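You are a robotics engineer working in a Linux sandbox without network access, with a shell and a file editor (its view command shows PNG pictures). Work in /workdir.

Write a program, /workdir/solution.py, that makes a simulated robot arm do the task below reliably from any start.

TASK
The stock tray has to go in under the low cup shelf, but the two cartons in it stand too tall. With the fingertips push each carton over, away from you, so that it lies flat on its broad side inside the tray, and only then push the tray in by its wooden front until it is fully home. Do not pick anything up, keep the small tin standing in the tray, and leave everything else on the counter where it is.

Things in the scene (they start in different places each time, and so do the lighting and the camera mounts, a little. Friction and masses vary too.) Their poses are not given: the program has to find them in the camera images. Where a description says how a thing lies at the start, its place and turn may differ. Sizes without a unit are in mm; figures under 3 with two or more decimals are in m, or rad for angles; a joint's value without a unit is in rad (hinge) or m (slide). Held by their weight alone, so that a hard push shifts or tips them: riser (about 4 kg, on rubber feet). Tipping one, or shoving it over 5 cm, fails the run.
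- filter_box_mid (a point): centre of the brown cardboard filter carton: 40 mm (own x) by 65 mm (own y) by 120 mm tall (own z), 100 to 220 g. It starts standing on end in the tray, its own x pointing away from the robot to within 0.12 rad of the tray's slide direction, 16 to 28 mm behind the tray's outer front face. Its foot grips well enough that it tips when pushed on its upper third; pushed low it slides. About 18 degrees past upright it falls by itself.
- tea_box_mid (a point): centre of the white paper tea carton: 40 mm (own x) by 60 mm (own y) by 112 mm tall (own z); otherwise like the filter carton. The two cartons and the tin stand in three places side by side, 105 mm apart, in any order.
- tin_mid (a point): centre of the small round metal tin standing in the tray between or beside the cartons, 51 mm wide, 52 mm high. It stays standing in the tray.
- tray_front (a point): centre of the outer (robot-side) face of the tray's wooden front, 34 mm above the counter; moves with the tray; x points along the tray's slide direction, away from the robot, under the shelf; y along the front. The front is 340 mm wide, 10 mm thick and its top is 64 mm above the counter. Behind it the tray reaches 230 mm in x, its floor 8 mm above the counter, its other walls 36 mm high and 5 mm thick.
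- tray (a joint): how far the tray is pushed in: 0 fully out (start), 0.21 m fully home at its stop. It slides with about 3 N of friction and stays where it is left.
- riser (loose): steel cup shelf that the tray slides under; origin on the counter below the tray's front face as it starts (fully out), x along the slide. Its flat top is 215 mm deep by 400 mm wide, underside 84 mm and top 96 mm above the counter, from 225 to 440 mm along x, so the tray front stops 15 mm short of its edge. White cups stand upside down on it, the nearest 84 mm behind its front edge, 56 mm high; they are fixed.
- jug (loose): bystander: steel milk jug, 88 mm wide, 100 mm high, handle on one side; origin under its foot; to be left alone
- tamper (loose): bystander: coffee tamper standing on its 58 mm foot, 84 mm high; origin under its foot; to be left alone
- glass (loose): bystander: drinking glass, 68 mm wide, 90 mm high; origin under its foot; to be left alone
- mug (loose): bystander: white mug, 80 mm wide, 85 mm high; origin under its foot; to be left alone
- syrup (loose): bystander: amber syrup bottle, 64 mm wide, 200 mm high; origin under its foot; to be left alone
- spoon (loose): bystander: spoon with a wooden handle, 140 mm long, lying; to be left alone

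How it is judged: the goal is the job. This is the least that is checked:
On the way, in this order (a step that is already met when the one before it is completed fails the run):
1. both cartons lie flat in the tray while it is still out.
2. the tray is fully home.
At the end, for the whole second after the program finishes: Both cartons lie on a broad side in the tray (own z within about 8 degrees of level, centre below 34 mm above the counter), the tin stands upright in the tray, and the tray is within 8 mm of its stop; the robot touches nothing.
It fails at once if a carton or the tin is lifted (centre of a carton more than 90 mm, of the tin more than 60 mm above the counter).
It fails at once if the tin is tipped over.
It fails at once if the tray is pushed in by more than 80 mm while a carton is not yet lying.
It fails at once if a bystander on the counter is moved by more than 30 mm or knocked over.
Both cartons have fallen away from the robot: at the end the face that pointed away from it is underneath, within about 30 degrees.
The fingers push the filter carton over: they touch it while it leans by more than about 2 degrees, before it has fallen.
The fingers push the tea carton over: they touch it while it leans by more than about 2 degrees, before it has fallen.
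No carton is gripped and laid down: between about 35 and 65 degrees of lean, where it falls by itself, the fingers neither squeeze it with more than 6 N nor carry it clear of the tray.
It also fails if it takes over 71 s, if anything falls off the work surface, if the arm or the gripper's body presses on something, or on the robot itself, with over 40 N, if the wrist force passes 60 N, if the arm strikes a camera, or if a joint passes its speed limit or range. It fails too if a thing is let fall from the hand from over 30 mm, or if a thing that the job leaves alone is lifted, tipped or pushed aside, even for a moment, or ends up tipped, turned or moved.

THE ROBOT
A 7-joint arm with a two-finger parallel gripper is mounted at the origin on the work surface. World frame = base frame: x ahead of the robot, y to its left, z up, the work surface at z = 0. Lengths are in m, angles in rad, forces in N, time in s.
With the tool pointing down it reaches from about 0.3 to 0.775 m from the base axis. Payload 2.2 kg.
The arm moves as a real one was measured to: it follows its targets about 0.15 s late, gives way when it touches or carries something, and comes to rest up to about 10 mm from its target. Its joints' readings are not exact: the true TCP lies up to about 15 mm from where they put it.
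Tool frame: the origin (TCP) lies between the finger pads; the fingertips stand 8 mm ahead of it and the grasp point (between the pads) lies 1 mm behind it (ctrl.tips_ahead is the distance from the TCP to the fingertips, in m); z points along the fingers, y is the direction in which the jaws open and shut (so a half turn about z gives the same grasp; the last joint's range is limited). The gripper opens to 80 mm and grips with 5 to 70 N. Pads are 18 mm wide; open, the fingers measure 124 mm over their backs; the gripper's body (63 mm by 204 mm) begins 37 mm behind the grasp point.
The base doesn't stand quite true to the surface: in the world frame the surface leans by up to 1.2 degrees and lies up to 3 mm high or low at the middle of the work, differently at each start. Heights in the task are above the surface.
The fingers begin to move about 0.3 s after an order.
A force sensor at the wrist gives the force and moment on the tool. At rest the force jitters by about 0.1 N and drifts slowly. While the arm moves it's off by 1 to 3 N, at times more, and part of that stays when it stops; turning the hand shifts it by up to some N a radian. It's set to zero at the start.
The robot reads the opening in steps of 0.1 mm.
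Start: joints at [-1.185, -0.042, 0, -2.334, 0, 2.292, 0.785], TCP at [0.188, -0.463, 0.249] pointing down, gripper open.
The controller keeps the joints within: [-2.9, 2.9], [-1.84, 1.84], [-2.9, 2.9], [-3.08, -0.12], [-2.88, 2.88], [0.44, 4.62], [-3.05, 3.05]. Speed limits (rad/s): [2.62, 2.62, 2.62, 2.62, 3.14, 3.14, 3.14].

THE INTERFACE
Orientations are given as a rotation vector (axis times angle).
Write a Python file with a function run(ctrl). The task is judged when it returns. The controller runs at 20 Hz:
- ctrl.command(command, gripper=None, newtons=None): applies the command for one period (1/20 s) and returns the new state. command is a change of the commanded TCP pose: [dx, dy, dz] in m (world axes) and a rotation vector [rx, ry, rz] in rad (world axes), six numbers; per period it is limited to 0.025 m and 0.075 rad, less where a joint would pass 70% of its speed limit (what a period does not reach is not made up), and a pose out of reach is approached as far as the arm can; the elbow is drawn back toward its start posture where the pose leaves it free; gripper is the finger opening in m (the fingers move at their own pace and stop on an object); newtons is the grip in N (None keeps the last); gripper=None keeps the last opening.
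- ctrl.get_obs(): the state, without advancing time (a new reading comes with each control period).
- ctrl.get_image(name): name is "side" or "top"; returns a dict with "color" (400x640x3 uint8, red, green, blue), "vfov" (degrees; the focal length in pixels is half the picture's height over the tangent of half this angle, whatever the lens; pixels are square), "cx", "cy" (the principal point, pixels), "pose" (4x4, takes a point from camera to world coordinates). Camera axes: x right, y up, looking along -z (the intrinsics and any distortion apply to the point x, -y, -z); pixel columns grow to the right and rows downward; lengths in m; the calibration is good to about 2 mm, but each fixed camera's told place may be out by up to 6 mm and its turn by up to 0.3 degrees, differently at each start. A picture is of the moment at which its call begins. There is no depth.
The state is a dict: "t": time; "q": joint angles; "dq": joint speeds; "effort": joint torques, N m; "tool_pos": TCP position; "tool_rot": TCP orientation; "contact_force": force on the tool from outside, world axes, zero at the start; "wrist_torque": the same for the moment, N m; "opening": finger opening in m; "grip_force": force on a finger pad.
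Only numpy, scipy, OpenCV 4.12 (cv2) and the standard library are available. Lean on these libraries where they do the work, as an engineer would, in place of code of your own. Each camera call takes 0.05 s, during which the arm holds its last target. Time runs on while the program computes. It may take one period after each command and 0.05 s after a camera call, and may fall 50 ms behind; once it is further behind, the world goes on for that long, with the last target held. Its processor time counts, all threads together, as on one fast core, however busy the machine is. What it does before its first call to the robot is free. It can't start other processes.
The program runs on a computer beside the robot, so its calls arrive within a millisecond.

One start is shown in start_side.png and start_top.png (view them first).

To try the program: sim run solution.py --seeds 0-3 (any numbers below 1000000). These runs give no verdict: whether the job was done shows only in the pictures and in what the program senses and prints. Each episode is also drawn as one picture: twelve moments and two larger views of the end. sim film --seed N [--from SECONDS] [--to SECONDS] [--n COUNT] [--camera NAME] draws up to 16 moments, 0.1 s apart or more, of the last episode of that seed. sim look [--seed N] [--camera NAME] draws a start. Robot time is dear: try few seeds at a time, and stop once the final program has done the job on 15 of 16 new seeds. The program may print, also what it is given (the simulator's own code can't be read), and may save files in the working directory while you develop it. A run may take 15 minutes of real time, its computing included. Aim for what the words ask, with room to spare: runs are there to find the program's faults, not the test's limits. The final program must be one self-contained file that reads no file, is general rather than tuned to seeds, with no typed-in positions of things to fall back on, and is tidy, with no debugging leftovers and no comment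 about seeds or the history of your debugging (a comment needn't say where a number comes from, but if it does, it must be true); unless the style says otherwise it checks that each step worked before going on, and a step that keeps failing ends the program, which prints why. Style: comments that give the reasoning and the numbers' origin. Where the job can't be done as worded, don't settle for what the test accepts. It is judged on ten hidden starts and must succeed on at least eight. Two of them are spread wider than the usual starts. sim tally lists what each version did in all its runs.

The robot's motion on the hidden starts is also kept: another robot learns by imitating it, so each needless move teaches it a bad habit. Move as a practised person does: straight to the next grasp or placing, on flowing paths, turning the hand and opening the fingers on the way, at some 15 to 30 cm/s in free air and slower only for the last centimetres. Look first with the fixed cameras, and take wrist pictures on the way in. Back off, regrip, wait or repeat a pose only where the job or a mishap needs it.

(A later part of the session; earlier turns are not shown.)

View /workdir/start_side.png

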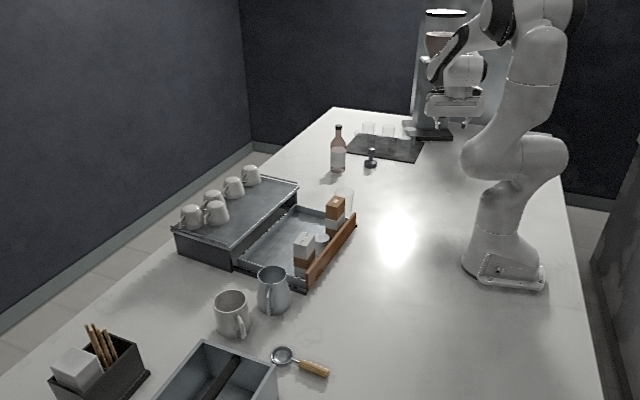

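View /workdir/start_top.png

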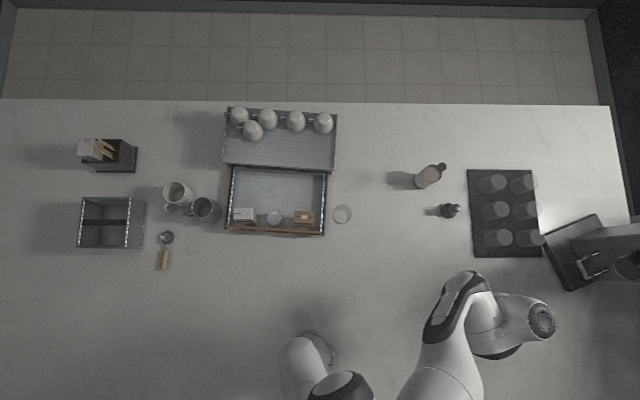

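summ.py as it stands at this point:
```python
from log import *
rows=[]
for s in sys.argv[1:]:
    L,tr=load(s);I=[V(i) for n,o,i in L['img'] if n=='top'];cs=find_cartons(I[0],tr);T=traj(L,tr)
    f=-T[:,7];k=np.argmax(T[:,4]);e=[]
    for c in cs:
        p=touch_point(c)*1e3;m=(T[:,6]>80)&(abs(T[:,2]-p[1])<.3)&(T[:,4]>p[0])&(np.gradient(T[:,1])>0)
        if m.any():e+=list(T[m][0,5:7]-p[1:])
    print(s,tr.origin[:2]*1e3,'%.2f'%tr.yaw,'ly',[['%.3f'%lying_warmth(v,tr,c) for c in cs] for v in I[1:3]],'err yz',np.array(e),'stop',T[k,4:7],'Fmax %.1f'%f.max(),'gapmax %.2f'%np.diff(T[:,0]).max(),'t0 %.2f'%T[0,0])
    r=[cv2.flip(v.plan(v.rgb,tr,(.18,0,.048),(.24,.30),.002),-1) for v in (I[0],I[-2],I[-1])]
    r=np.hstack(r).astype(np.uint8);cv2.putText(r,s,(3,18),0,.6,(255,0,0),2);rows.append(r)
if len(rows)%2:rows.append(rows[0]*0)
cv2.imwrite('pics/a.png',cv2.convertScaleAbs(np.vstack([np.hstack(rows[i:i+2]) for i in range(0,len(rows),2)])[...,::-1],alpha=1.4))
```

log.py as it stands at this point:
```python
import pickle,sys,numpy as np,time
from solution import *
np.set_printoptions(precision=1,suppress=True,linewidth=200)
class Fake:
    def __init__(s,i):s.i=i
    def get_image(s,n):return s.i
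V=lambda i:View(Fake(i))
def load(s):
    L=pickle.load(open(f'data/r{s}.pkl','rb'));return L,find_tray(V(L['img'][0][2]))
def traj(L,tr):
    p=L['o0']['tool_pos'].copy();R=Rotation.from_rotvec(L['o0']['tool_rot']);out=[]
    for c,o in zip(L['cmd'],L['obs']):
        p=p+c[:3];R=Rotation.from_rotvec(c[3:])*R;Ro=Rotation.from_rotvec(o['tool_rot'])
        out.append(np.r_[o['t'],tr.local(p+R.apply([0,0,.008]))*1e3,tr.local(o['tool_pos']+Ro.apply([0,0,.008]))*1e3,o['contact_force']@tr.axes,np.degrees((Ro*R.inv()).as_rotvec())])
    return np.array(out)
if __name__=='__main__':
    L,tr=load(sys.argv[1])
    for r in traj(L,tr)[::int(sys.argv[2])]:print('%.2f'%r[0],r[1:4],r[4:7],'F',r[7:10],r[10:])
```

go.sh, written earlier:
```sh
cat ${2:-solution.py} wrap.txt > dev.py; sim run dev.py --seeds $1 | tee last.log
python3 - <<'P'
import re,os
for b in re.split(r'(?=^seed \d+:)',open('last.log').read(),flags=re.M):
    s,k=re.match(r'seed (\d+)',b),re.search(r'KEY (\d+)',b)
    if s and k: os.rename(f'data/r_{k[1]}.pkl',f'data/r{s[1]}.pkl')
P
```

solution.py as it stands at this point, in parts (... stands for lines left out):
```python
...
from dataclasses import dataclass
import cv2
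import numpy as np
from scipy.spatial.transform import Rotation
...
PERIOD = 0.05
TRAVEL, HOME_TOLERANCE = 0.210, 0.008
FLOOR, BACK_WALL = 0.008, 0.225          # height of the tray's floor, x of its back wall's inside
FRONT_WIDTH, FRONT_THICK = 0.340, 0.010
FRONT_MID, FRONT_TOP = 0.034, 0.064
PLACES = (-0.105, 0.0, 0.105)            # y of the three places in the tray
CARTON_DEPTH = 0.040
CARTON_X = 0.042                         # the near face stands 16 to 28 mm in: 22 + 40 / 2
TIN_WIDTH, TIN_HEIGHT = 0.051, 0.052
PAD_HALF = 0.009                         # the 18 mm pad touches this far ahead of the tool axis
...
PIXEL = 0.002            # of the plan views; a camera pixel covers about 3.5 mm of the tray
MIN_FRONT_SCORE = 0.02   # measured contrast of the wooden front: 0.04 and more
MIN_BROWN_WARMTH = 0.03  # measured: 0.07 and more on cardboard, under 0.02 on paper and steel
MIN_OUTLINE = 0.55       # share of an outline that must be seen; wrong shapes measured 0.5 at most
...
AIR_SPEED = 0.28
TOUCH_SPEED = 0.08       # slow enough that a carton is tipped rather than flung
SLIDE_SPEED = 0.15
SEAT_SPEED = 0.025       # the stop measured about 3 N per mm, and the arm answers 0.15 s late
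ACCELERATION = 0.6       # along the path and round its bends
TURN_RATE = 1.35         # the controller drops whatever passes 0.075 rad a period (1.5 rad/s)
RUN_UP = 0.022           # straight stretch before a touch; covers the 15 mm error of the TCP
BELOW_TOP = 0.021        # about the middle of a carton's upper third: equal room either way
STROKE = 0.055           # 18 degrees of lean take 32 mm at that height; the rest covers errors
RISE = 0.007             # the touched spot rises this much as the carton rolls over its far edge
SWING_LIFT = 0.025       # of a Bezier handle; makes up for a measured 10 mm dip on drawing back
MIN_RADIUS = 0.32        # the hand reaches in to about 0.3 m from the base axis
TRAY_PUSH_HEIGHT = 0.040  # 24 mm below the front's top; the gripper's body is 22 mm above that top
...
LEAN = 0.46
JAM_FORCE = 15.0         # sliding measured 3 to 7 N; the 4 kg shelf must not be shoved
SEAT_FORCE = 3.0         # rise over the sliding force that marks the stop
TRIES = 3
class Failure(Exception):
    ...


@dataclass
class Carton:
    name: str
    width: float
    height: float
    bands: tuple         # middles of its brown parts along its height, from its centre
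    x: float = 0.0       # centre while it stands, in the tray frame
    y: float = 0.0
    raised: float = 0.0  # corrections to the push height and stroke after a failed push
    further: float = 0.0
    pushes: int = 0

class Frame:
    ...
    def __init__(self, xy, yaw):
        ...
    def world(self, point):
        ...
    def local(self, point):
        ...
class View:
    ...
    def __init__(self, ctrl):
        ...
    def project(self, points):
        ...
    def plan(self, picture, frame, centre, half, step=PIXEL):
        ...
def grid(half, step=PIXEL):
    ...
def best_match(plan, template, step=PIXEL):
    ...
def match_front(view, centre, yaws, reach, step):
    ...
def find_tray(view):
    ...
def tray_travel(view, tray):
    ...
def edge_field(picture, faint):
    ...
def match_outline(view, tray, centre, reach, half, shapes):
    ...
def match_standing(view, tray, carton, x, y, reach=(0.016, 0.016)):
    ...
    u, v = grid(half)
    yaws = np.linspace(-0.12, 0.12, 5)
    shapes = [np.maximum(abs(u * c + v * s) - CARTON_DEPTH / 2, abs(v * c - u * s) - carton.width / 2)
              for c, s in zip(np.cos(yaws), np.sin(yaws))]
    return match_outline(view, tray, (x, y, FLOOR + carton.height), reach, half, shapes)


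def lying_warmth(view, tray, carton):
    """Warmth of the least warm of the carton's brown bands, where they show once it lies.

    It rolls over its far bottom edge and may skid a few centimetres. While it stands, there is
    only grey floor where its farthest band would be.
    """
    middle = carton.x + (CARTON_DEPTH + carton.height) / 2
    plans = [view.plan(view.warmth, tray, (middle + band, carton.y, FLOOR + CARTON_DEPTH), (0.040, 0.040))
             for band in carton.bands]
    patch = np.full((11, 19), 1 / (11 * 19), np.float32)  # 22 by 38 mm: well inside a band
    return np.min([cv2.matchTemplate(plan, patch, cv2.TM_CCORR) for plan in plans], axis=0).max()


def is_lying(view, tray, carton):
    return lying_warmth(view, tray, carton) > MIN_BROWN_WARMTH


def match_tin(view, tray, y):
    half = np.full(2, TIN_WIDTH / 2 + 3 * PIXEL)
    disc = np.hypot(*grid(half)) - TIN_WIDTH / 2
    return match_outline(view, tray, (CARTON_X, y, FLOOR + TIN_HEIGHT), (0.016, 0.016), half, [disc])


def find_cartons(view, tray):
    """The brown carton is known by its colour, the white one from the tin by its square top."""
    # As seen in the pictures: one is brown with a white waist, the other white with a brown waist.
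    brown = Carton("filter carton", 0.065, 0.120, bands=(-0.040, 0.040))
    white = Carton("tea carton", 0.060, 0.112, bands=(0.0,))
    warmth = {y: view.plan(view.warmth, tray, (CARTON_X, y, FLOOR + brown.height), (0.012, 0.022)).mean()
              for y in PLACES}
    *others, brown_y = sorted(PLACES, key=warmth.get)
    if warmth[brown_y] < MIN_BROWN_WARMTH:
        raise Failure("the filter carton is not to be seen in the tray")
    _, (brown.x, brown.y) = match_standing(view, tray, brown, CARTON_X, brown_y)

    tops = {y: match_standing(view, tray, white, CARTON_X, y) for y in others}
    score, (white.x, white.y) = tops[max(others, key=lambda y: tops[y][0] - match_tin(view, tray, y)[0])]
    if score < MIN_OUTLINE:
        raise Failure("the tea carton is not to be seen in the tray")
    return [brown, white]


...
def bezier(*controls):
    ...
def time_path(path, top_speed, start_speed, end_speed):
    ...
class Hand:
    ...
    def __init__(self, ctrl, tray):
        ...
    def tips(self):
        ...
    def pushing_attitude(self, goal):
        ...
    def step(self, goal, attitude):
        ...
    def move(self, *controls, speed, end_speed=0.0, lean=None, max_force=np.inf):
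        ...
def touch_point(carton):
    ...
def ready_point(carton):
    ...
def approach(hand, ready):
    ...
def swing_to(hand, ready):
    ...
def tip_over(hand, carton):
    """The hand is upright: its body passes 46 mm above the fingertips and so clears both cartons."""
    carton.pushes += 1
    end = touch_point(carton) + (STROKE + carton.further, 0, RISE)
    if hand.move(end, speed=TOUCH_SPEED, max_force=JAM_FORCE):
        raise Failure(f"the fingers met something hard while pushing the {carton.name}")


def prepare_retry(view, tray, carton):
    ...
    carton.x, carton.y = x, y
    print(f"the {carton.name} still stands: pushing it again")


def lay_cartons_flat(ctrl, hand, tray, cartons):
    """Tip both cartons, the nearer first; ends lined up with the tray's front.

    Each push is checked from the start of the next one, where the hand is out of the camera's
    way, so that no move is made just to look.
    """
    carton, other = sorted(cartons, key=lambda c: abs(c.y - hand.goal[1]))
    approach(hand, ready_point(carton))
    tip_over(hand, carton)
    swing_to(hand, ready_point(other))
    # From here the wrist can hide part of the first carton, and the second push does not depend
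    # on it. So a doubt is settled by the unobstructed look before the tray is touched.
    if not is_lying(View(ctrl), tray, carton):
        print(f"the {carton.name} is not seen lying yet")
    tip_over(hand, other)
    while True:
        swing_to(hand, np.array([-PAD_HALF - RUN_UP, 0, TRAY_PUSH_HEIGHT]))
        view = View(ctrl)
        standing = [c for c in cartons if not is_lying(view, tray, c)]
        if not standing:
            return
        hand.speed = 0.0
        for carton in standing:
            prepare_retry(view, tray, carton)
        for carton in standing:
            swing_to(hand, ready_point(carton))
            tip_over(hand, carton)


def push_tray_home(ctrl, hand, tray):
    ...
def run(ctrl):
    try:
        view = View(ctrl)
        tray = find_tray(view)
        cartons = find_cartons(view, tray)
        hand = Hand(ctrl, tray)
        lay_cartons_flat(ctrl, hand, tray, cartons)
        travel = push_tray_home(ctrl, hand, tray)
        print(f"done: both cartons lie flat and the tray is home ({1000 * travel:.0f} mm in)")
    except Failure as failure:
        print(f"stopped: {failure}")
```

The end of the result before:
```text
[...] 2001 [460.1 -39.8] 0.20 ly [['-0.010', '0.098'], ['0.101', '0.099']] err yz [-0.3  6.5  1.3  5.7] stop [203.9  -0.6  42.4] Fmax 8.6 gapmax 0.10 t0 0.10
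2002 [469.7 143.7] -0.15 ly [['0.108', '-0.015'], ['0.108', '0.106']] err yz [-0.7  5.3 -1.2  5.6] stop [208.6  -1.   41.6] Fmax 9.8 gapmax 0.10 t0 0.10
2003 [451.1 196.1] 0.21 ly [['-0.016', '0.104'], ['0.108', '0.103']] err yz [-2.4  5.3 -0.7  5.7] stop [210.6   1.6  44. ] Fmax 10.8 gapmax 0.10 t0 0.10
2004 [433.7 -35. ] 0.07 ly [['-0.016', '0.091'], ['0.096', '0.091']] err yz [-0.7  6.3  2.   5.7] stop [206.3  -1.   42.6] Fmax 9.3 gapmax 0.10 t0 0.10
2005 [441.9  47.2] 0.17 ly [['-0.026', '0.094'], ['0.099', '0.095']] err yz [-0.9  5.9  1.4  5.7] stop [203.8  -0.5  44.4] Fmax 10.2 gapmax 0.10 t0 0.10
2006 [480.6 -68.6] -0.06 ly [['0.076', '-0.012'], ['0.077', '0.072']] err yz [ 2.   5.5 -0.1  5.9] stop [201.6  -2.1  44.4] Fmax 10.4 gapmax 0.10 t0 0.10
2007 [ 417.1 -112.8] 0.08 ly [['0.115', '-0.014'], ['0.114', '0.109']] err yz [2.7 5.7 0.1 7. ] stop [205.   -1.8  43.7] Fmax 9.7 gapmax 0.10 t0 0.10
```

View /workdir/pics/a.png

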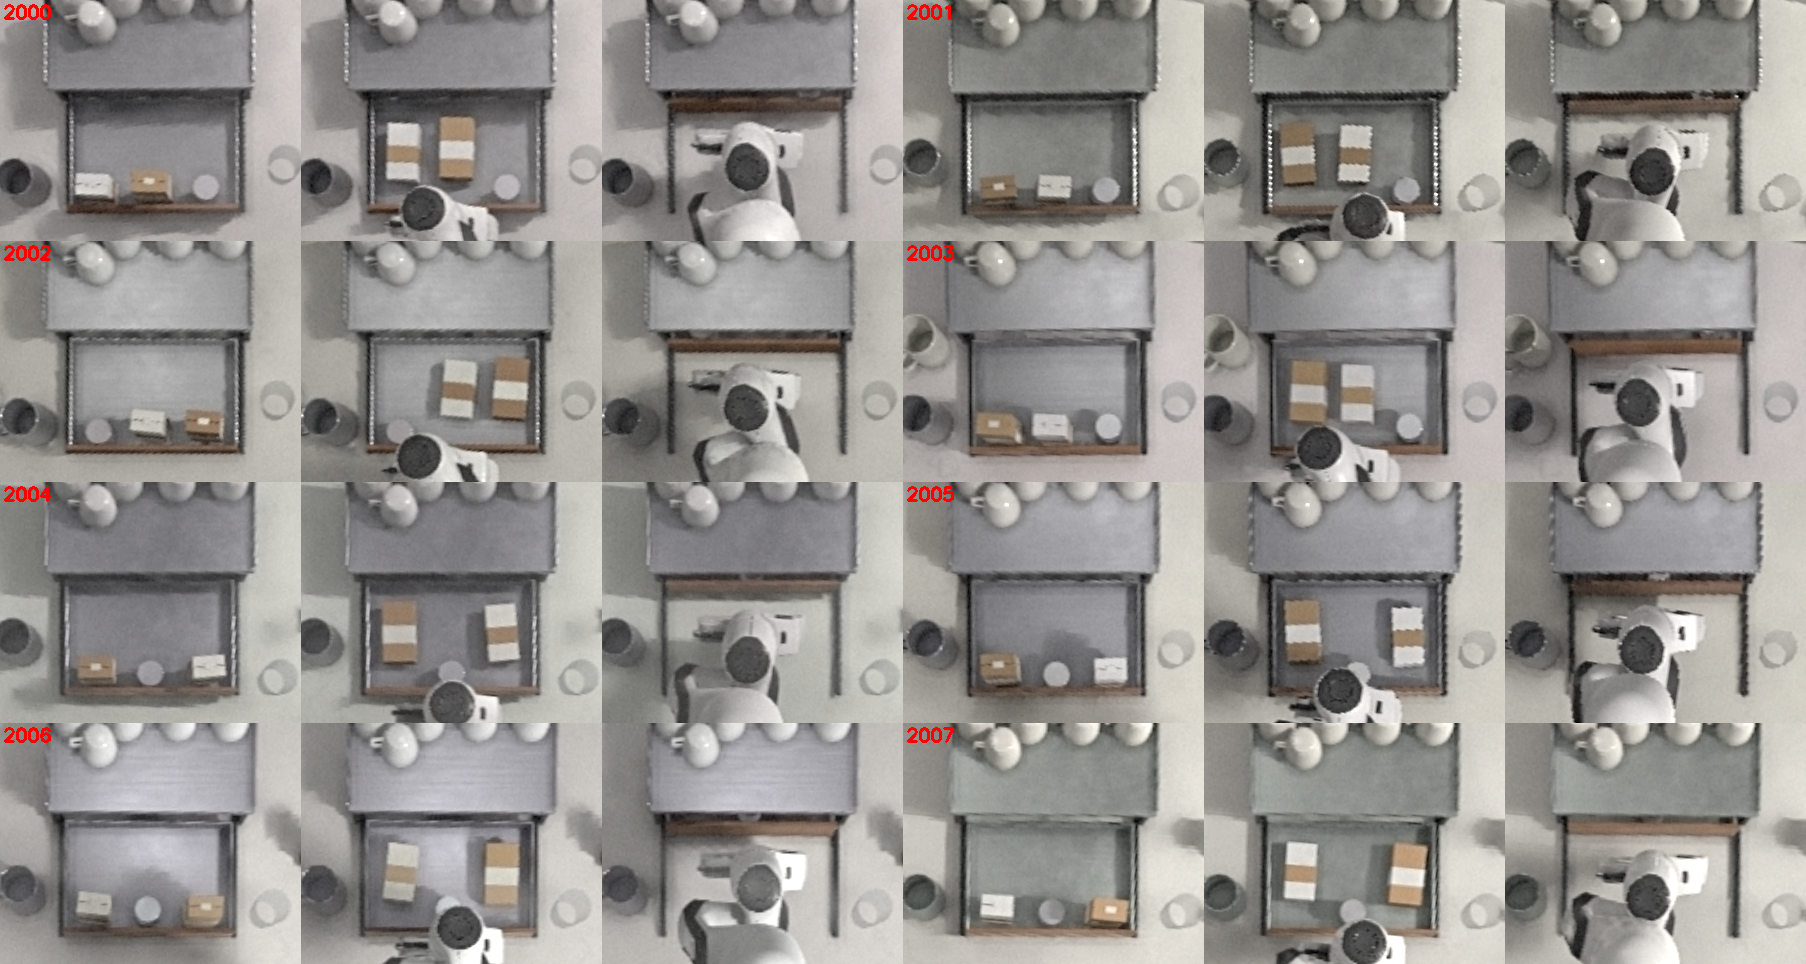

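```bash
cd /workdir; python3 - <<'E'
s=open('solution.py').read()
def rep(a,b):
    global s
    assert s.count(a)==1,a
    s=s.replace(a,b)
a=s.index('def lying_warmth');b=s.index('def match_tin')
s=s[:a]+'''def is_lying(view, tray, carton):
    """Whether the carton's brown band shows where it comes down when it rolls over its far edge.

    While the carton stands there is only grey floor there. The window allows 3 cm of skidding.
    """
    x = carton.x + (CARTON_DEPTH + carton.height) / 2 + carton.band
    plan = view.plan(view.warmth, tray, (x, carton.y, FLOOR + CARTON_DEPTH), (0.040, 0.040))
    patch = np.full((11, 19), 1 / (11 * 19))  # mean over 22 by 38 mm: well inside a band
    return best_match(plan, patch)[0] > MIN_BROWN_WARMTH


'''+s[b:]
rep("    bands: tuple         # middles of its brown parts along its height, from its centre","    band: float          # height of its topmost brown band above its centre")
rep("bands=(-0.040, 0.040)","band=0.040");rep("bands=(0.0,)","band=0.0")
rep('''    # From here the wrist can hide part of the first carton, and the second push does not depend
    # on it. So a doubt is settled by the unobstructed look before the tray is touched.
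''','''    # The second push does not depend on the first, so a carton that may still stand is left for
    # the check before the tray is touched.
''')
rep('''        view = View(ctrl)
        standing = [c for c in cartons if not is_lying(view, tray, c)]
        if not standing:
            return
        hand.speed = 0.0
''','''        view = View(ctrl)
        if all(is_lying(view, tray, c) for c in cartons):
            return
        # The wrist hides the strip where the cartons stood: draw back, as reach allows, to see it.
        room = np.hypot(*tray.world(hand.goal)[:2]) - MIN_RADIUS - 0.020
        hand.speed = 0.0
        hand.move(hand.goal - (np.clip(room, 0.010, 0.090), 0, 0), speed=SLIDE_SPEED)
        view = View(ctrl)
        standing = [c for c in cartons if not is_lying(view, tray, c)]
''')
rep('''    Each push is checked from the start of the next one, where the hand is out of the camera's
    way, so that no move is made just to look.''','''    Each push is checked from the start of the next one, where the camera sees the fallen carton
    past the hand, so that a good run makes no move just to look.''')
open('solution.py','w').write(s)
open('f1.py','w').write(s.replace("STROKE + carton.further,","(STROKE if carton.pushes>1 else .018) + carton.further,"))
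E
cat >> log.py <<'E'
def lying_warmth(view,tray,carton):
    x = carton.x + (CARTON_DEPTH + carton.height) / 2 + carton.band
    return best_match(view.plan(view.warmth, tray, (x, carton.y, FLOOR + CARTON_DEPTH), (0.040, 0.040)),np.full((11, 19), 1 / (11 * 19)))[0]
E
bash go.sh 5 f1.py; python3 summ.py 5
```

View /workdir/pics/a.png

```text
seed 5: ran (17.6 s)
  peaks (forces smoothed over 0.04 s; joint_speed as a share of its limit): {'wrist_N': 13.41, 'joint_speed': 0.32}
  printed:
    the filter carton is not seen lying yet
    the filter carton still stands: pushing it again
    the tea carton still stands: pushing it again
    done: both cartons lie flat and the tray is home (207 mm in)
    KEY 2967171
seed 5 drawn, picture: /workdir/pics/film_53_5.png
1 run
5 [478.4   2.2] -0.11 ly [['-0.016', '-0.010'], ['-0.016', '-0.010']] err yz [-0.5  6.8 -0.7  8.3] stop [207.6   3.   42.7] Fmax 12.3 gapmax 0.10 t0 0.10
```

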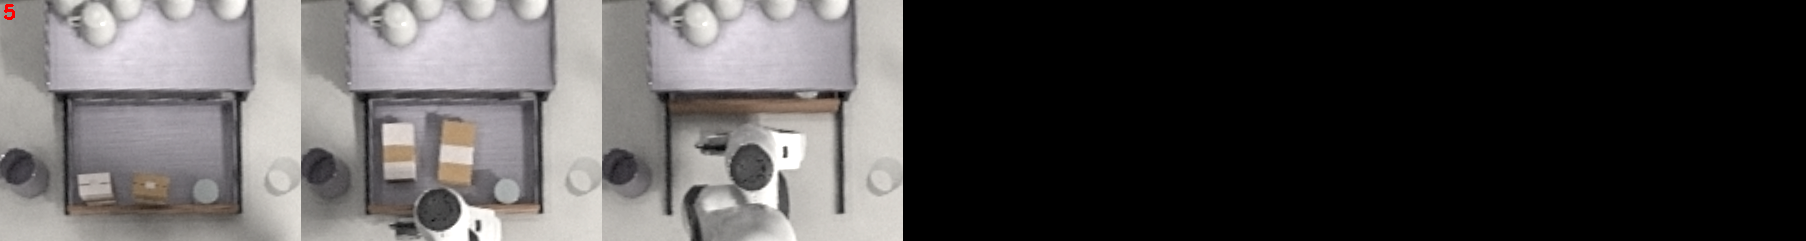

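```bash
cd /workdir; python3 - <<'E'
s=open('solution.py').read()
def rep(a,b):
    global s
    assert s.count(a)==1,a
    s=s.replace(a,b)
rep('''    while True:
        swing_to(hand, np.array([-PAD_HALF - RUN_UP, 0, TRAY_PUSH_HEIGHT]))
''','''    before_front = np.array([-PAD_HALF - RUN_UP, 0, TRAY_PUSH_HEIGHT])
    while True:  # prepare_retry bounds the number of rounds
        swing_to(hand, before_front)
''')
rep('''if not is_lying(view, tray, c)]
''','''if not is_lying(view, tray, c)]
        if not standing:
            hand.move(before_front, speed=SLIDE_SPEED, end_speed=TOUCH_SPEED)
            return
''')
open('solution.py','w').write(s)
E
md5sum solution.py; bash go.sh 3000-3007 | grep -v -e KEY -e drawn -e printed; python3 summ.py $(seq 3000 3007)
```

View /workdir/pics/a.png

```text
0e958f3fdd683510605f3159bf86b6ba  solution.py
seed 3000: ran (11.7 s)
  peaks (forces smoothed over 0.04 s; joint_speed as a share of its limit): {'wrist_N': 11.31, 'joint_speed': 0.3}
    done: both cartons lie flat and the tray is home (210 mm in)
seed 3001: ran (11.45 s)
  peaks (forces smoothed over 0.04 s; joint_speed as a share of its limit): {'wrist_N': 9.88, 'joint_speed': 0.28}
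    done: both cartons lie flat and the tray is home (208 mm in)
seed 3002: ran (12.05 s)
  peaks (forces smoothed over 0.04 s; joint_speed as a share of its limit): {'wrist_N': 12.64, 'joint_speed': 0.27}
    done: both cartons lie flat and the tray is home (209 mm in)
seed 3003: ran (11.85 s)
  peaks (forces smoothed over 0.04 s; joint_speed as a share of its limit): {'wrist_N': 10.61, 'joint_speed': 0.3}
    done: both cartons lie flat and the tray is home (209 mm in)
seed 3004: ran (12.15 s)
  peaks (forces smoothed over 0.04 s; joint_speed as a share of its limit): {'wrist_N': 11.5, 'joint_speed': 0.29}
    done: both cartons lie flat and the tray is home (207 mm in)
seed 3005: ran (12.2 s)
  peaks (forces smoothed over 0.04 s; joint_speed as a share of its limit): {'wrist_N': 11.12, 'joint_speed': 0.31}
    done: both cartons lie flat and the tray is home (207 mm in)
seed 3006: ran (11.85 s)
  peaks (forces smoothed over 0.04 s; joint_speed as a share of its limit): {'wrist_N': 12.0, 'joint_speed': 0.27}
    done: both cartons lie flat and the tray is home (209 mm in)
seed 3007: ran (12.05 s)
  peaks (forces smoothed over 0.04 s; joint_speed as a share of its limit): {'wrist_N': 11.64, 'joint_speed': 0.27}
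    done: both cartons lie flat and the tray is home (210 mm in)
8 run
3000 [466.2  40.7] -0.13 ly [['0.099', '-0.015'], ['0.101', '0.093']] err yz [ 0.2  5.6 -0.4  5.9] stop [206.3  -0.5  44. ] Fmax 10.5 gapmax 0.10 t0 0.10
3001 [477.8 -36.4] 0.11 ly [['0.125', '-0.010'], ['0.124', '0.118']] err yz [2.4 5.5 0.1 6.5] stop [205.2  -1.5  43.3] Fmax 7.8 gapmax 0.10 t0 0.10
3002 [474.1 -38.3] -0.04 ly [['-0.007', '0.112'], ['0.121', '0.112']] err yz [-0.3  5.7  1.7  5.6] stop [209.9  -0.8  44.3] Fmax 10.5 gapmax 0.10 t0 0.10
3003 [463.4  36.6] 0.09 ly [['-0.015', '0.111'], ['0.121', '0.111']] err yz [-0.6  5.9  1.3  5.6] stop [207.5  -0.3  43.3] Fmax 9.8 gapmax 0.10 t0 0.10
3004 [482.3  94.8] 0.04 ly [['0.093', '-0.013'], ['0.096', '0.092']] err yz [-0.3  5.4 -1.3  5.6] stop [202.9   1.3  44.6] Fmax 9.4 gapmax 0.10 t0 0.10
3005 [478.4 117.5] 0.09 ly [['-0.024', '0.075'], ['0.086', '0.077']] err yz [-1.3  5.4  0.7  5.6] stop [208.3   0.7  41.6] Fmax 10.2 gapmax 0.10 t0 0.10
3006 [435.8 -82.3] -0.07 ly [['0.104', '-0.002'], ['0.106', '0.100']] err yz [ 0.4  5.7 -0.5  6.1] stop [209.9  -1.4  44.1] Fmax 10.2 gapmax 0.10 t0 0.10
3007 [432.9  61.2] 0.05 ly [['-0.019', '0.103'], ['0.113', '0.103']] err yz [-1.4  5.7  0.5  5.7] stop [206.    3.6  42.9] Fmax 10.0 gapmax 0.10 t0 0.10
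```

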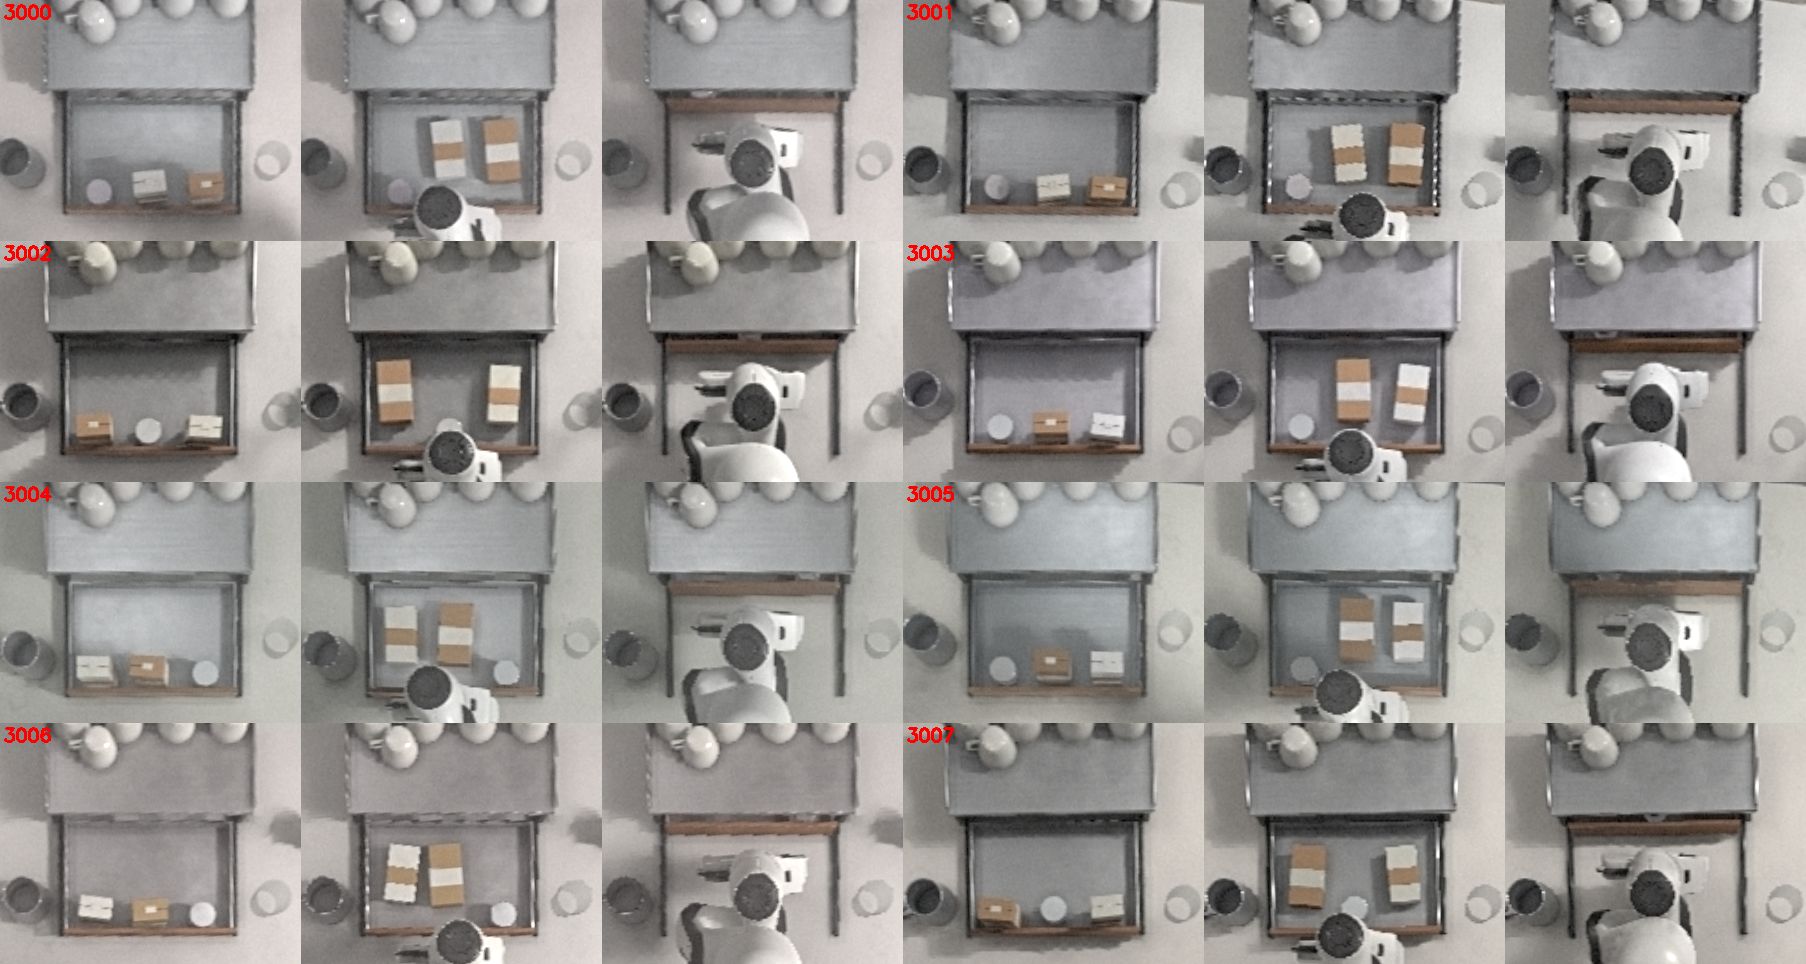

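```bash
cd /workdir; bash go.sh 3008-3014 | grep -v -e KEY -e drawn -e printed; python3 summ.py $(seq 3008 3014); sim run solution.py --seeds 3015; cp $(ls -t pics/film_*_3015.png | head -1) pics/b.png; md5sum solution.py; sim tally | tail -30
python3 - <<'E'
from log import *
sh=[];fm=[]
for s in range(3000,3015):
    L,tr=load(s);a,b=[cv2.cvtColor(v.plan(v.rgb,tr,(.38,0,.12),(.09,.23),.002),cv2.COLOR_RGB2GRAY) for v in (V(L['img'][0][2]),V(L['img'][-1][2]))]
    sh.append(np.linalg.norm(cv2.findTransformECC(a,b,np.eye(2,3,dtype=np.float32),cv2.MOTION_TRANSLATION)[1][:,2]*2))
    T=traj(L,tr);fm.append(np.linalg.norm(T[T[:,6]>70,7:10],axis=1).max())
print('shelf',max(sh),'max force above tray height',max(fm))
E
```

View /workdir/pics/a.png

View /workdir/pics/b.png

```text
seed 3008: ran (11.8 s)
  peaks (forces smoothed over 0.04 s; joint_speed as a share of its limit): {'wrist_N': 9.91, 'joint_speed': 0.26}
    done: both cartons lie flat and the tray is home (208 mm in)
seed 3009: ran (12.55 s)
  peaks (forces smoothed over 0.04 s; joint_speed as a share of its limit): {'wrist_N': 10.29, 'joint_speed': 0.3}
    done: both cartons lie flat and the tray is home (211 mm in)
seed 3010: ran (11.4 s)
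  peaks (forces smoothed over 0.04 s; joint_speed as a share of its limit): {'wrist_N': 10.38, 'joint_speed': 0.29}
    done: both cartons lie flat and the tray is home (209 mm in)
seed 3011: ran (12.1 s)
  peaks (forces smoothed over 0.04 s; joint_speed as a share of its limit): {'wrist_N': 11.91, 'joint_speed': 0.29}
    done: both cartons lie flat and the tray is home (212 mm in)
seed 3012: ran (11.75 s)
  peaks (forces smoothed over 0.04 s; joint_speed as a share of its limit): {'wrist_N': 8.94, 'joint_speed': 0.27}
    done: both cartons lie flat and the tray is home (211 mm in)
seed 3013: ran (12.15 s)
  peaks (forces smoothed over 0.04 s; joint_speed as a share of its limit): {'wrist_N': 8.87, 'joint_speed': 0.29}
    done: both cartons lie flat and the tray is home (210 mm in)
seed 3014: ran (11.4 s)
  peaks (forces smoothed over 0.04 s; joint_speed as a share of its limit): {'wrist_N': 9.14, 'joint_speed': 0.26}
    done: both cartons lie flat and the tray is home (208 mm in)
7 run
3008 [465. -26.] 0.13 ly [['-0.010', '0.097'], ['0.108', '0.098']] err yz [-0.2  6.2  2.3  5.7] stop [202.3  -3.4  42.6] Fmax 9.0 gapmax 0.10 t0 0.10
3009 [422.9  52.5] -0.21 ly [['0.108', '-0.012'], ['0.109', '0.101']] err yz [-2.   5.6 -1.5  5.5] stop [215.7   1.9  42.5] Fmax 9.3 gapmax 0.10 t0 0.10
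3010 [ 424.  -131.5] -0.17 ly [['-0.015', '0.084'], ['0.095', '0.086']] err yz [0.1 6.4 2.3 5.8] stop [210.2   0.9  43. ] Fmax 9.5 gapmax 0.10 t0 0.10
3011 [447.  113.9] 0.02 ly [['-0.016', '0.091'], ['0.104', '0.092']] err yz [-0.7  5.6  0.   5.6] stop [209.    0.4  44.8] Fmax 10.8 gapmax 0.10 t0 0.10
3012 [ 426.3 -133.9] -0.06 ly [['-0.015', '0.110'], ['0.120', '0.110']] err yz [0.1 6.4 2.7 5.7] stop [208.5  -0.   41.5] Fmax 8.1 gapmax 0.10 t0 0.10
3013 [422.2  77. ] -0.14 ly [['-0.013', '0.094'], ['0.108', '0.095']] err yz [-1.7  5.9 -0.7  5.9] stop [204.9   2.   40.1] Fmax 9.1 gapmax 0.10 t0 0.10
3014 [ 428.8 -103.3] 0.23 ly [['-0.016', '0.109'], ['0.115', '0.109']] err yz [1.2 7.1 2.9 5.3] stop [200.9  -0.2  40.6] Fmax 8.6 gapmax 0.10 t0 0.10
seed 3015: ran (12.0 s)
  peaks (forces smoothed over 0.04 s; joint_speed as a share of its limit): {'wrist_N': 10.11, 'joint_speed': 0.27}
  printed:
    done: both cartons lie flat and the tray is home (208 mm in)
seed 3015 drawn, picture: /workdir/pics/film_69_3015.png
1 run
0e958f3fdd683510605f3159bf86b6ba  solution.py
versions 1-4: 22 runs
version 5, probe.py: 8 runs, on seeds 0-7; peak wrist force 19 N, highest fall 0 mm, largest shift of a thing to be left alone 0 mm
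version 6, dev.py: 1 runs, on seeds 8; peak wrist force 18 N, highest fall 0 mm, largest shift of a thing to be left alone 0 mm
version 7, dev.py: 1 runs, on seeds 9; peak wrist force 11 N, highest fall 0 mm, largest shift of a thing to be left alone 0 mm
version 8, dev.py: 1 runs, on seeds 8; peak wrist force 10 N, highest fall 0 mm, largest shift of a thing to be left alone 0 mm
version 9, dev.py: 8 runs, on seeds 1000-1007; peak wrist force 12 N, highest fall 0 mm, largest shift of a thing to be left alone 0 mm
version 10, probe.py: 1 runs, on seeds 1003; peak wrist force 2 N, highest fall 0 mm, largest shift of a thing to be left alone 0 mm
version 11, probe.py: 1 runs, on seeds 1003; peak wrist force 2 N, highest fall 0 mm, largest shift of a thing to be left alone 0 mm
version 12, probe.py: 1 runs, on seeds 1003; peak wrist force 1 N, highest fall 0 mm, largest shift of a thing to be left alone 0 mm
version 13, dev.py: 8 runs, on seeds 2000-2007; peak wrist force 13 N, highest fall 0 mm, largest shift of a thing to be left alone 0 mm
version 14, dev.py: 1 runs, on seeds 5; peak wrist force 13 N, highest fall 0 mm, largest shift of a thing to be left alone 0 mm
version 15, dev.py: 15 runs, on seeds 3000-3014; peak wrist force 13 N, highest fall 0 mm, largest shift of a thing to be left alone 0 mm
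version 16, solution.py as it stands: 1 runs, on seeds 3015; peak wrist force 10 N, highest fall 0 mm, largest shift of a thing to be left alone 0 mm
shelf 0.19869654 max force above tray height 5.2986416746746094
```

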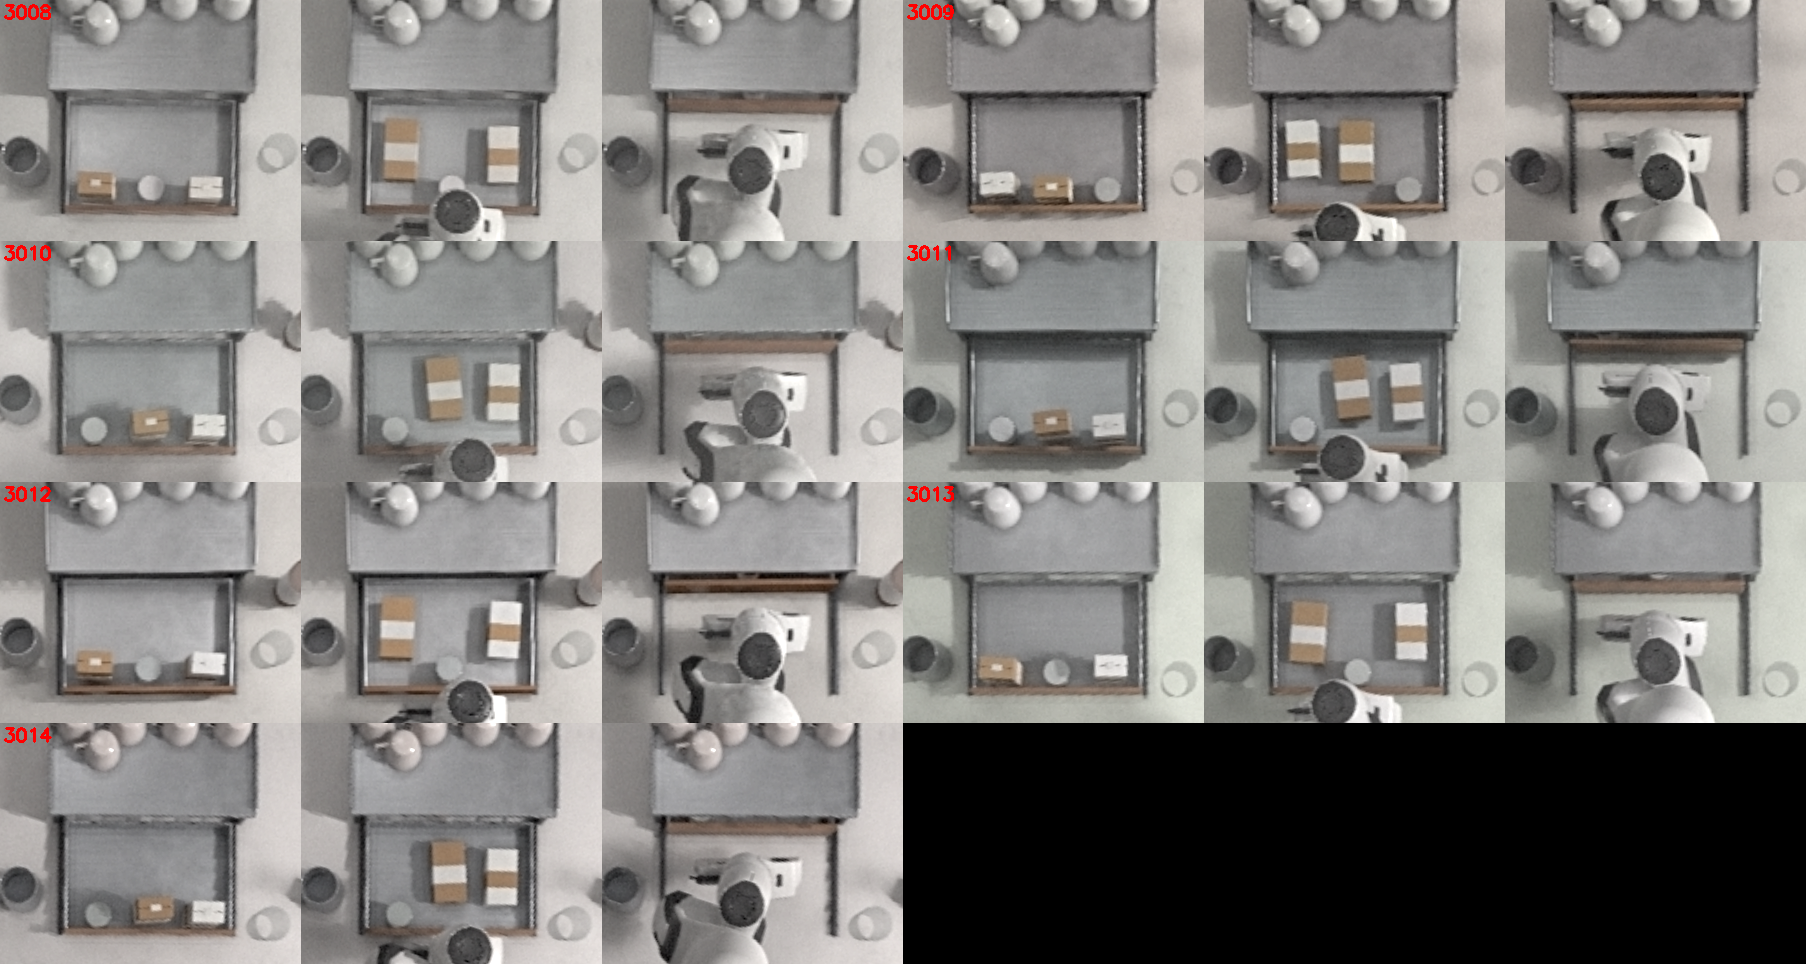

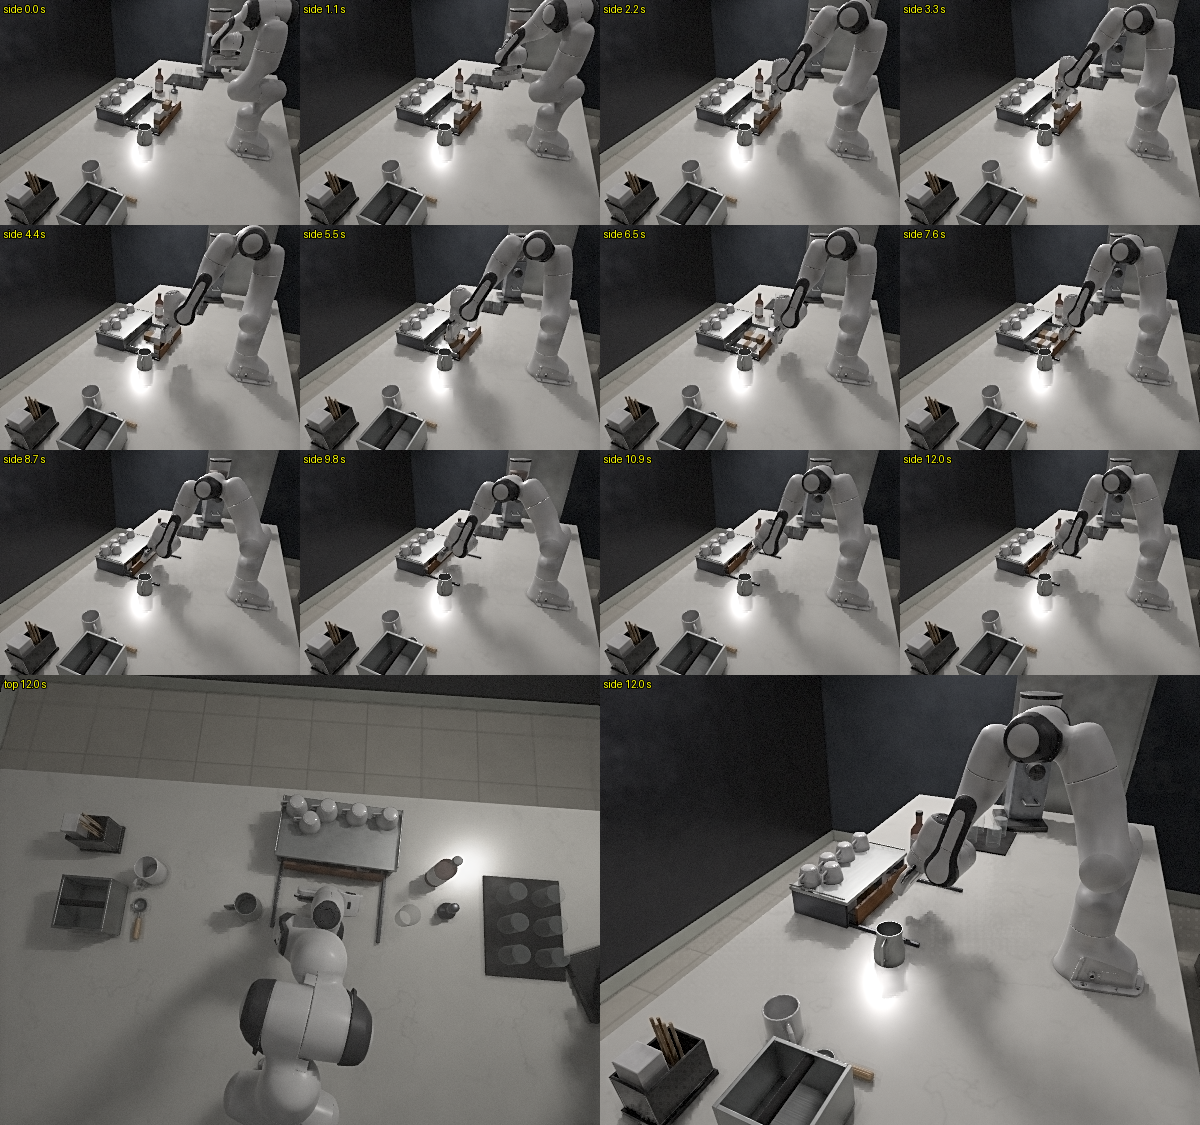

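```bash
cd /workdir; python3 - <<'E'
from log import *
for s in range(3000,3015):
    L,tr=load(s);T=traj(L,tr);T=T[T[:,6]>70];f=np.linalg.norm(T[:,7:10],axis=1);k=f.argmax()
    if f[k]>4:print(s,'t %.2f'%T[k,0],'tips',T[k,4:7],'F',T[k,7:10],f[k-2:k+3])
E
rm -f f1.py f2.py probe.py dev.py per.py per2.py; grep -n -i -e seed -e pickle -e 'open(' solution.py; md5sum solution.py
```

```text
3007 t 1.45 tips [-133.  -268.9  153.2] F [ 0.5  2.3 -3.5] [3.1 0.6 4.2 2.  1.5]
3009 t 6.55 tips [-3.  85.2 95.3] F [-2.2  4.8 -0.5] [1.8 2.  5.3 4.4 2. ]
0e958f3fdd683510605f3159bf86b6ba  solution.py
```

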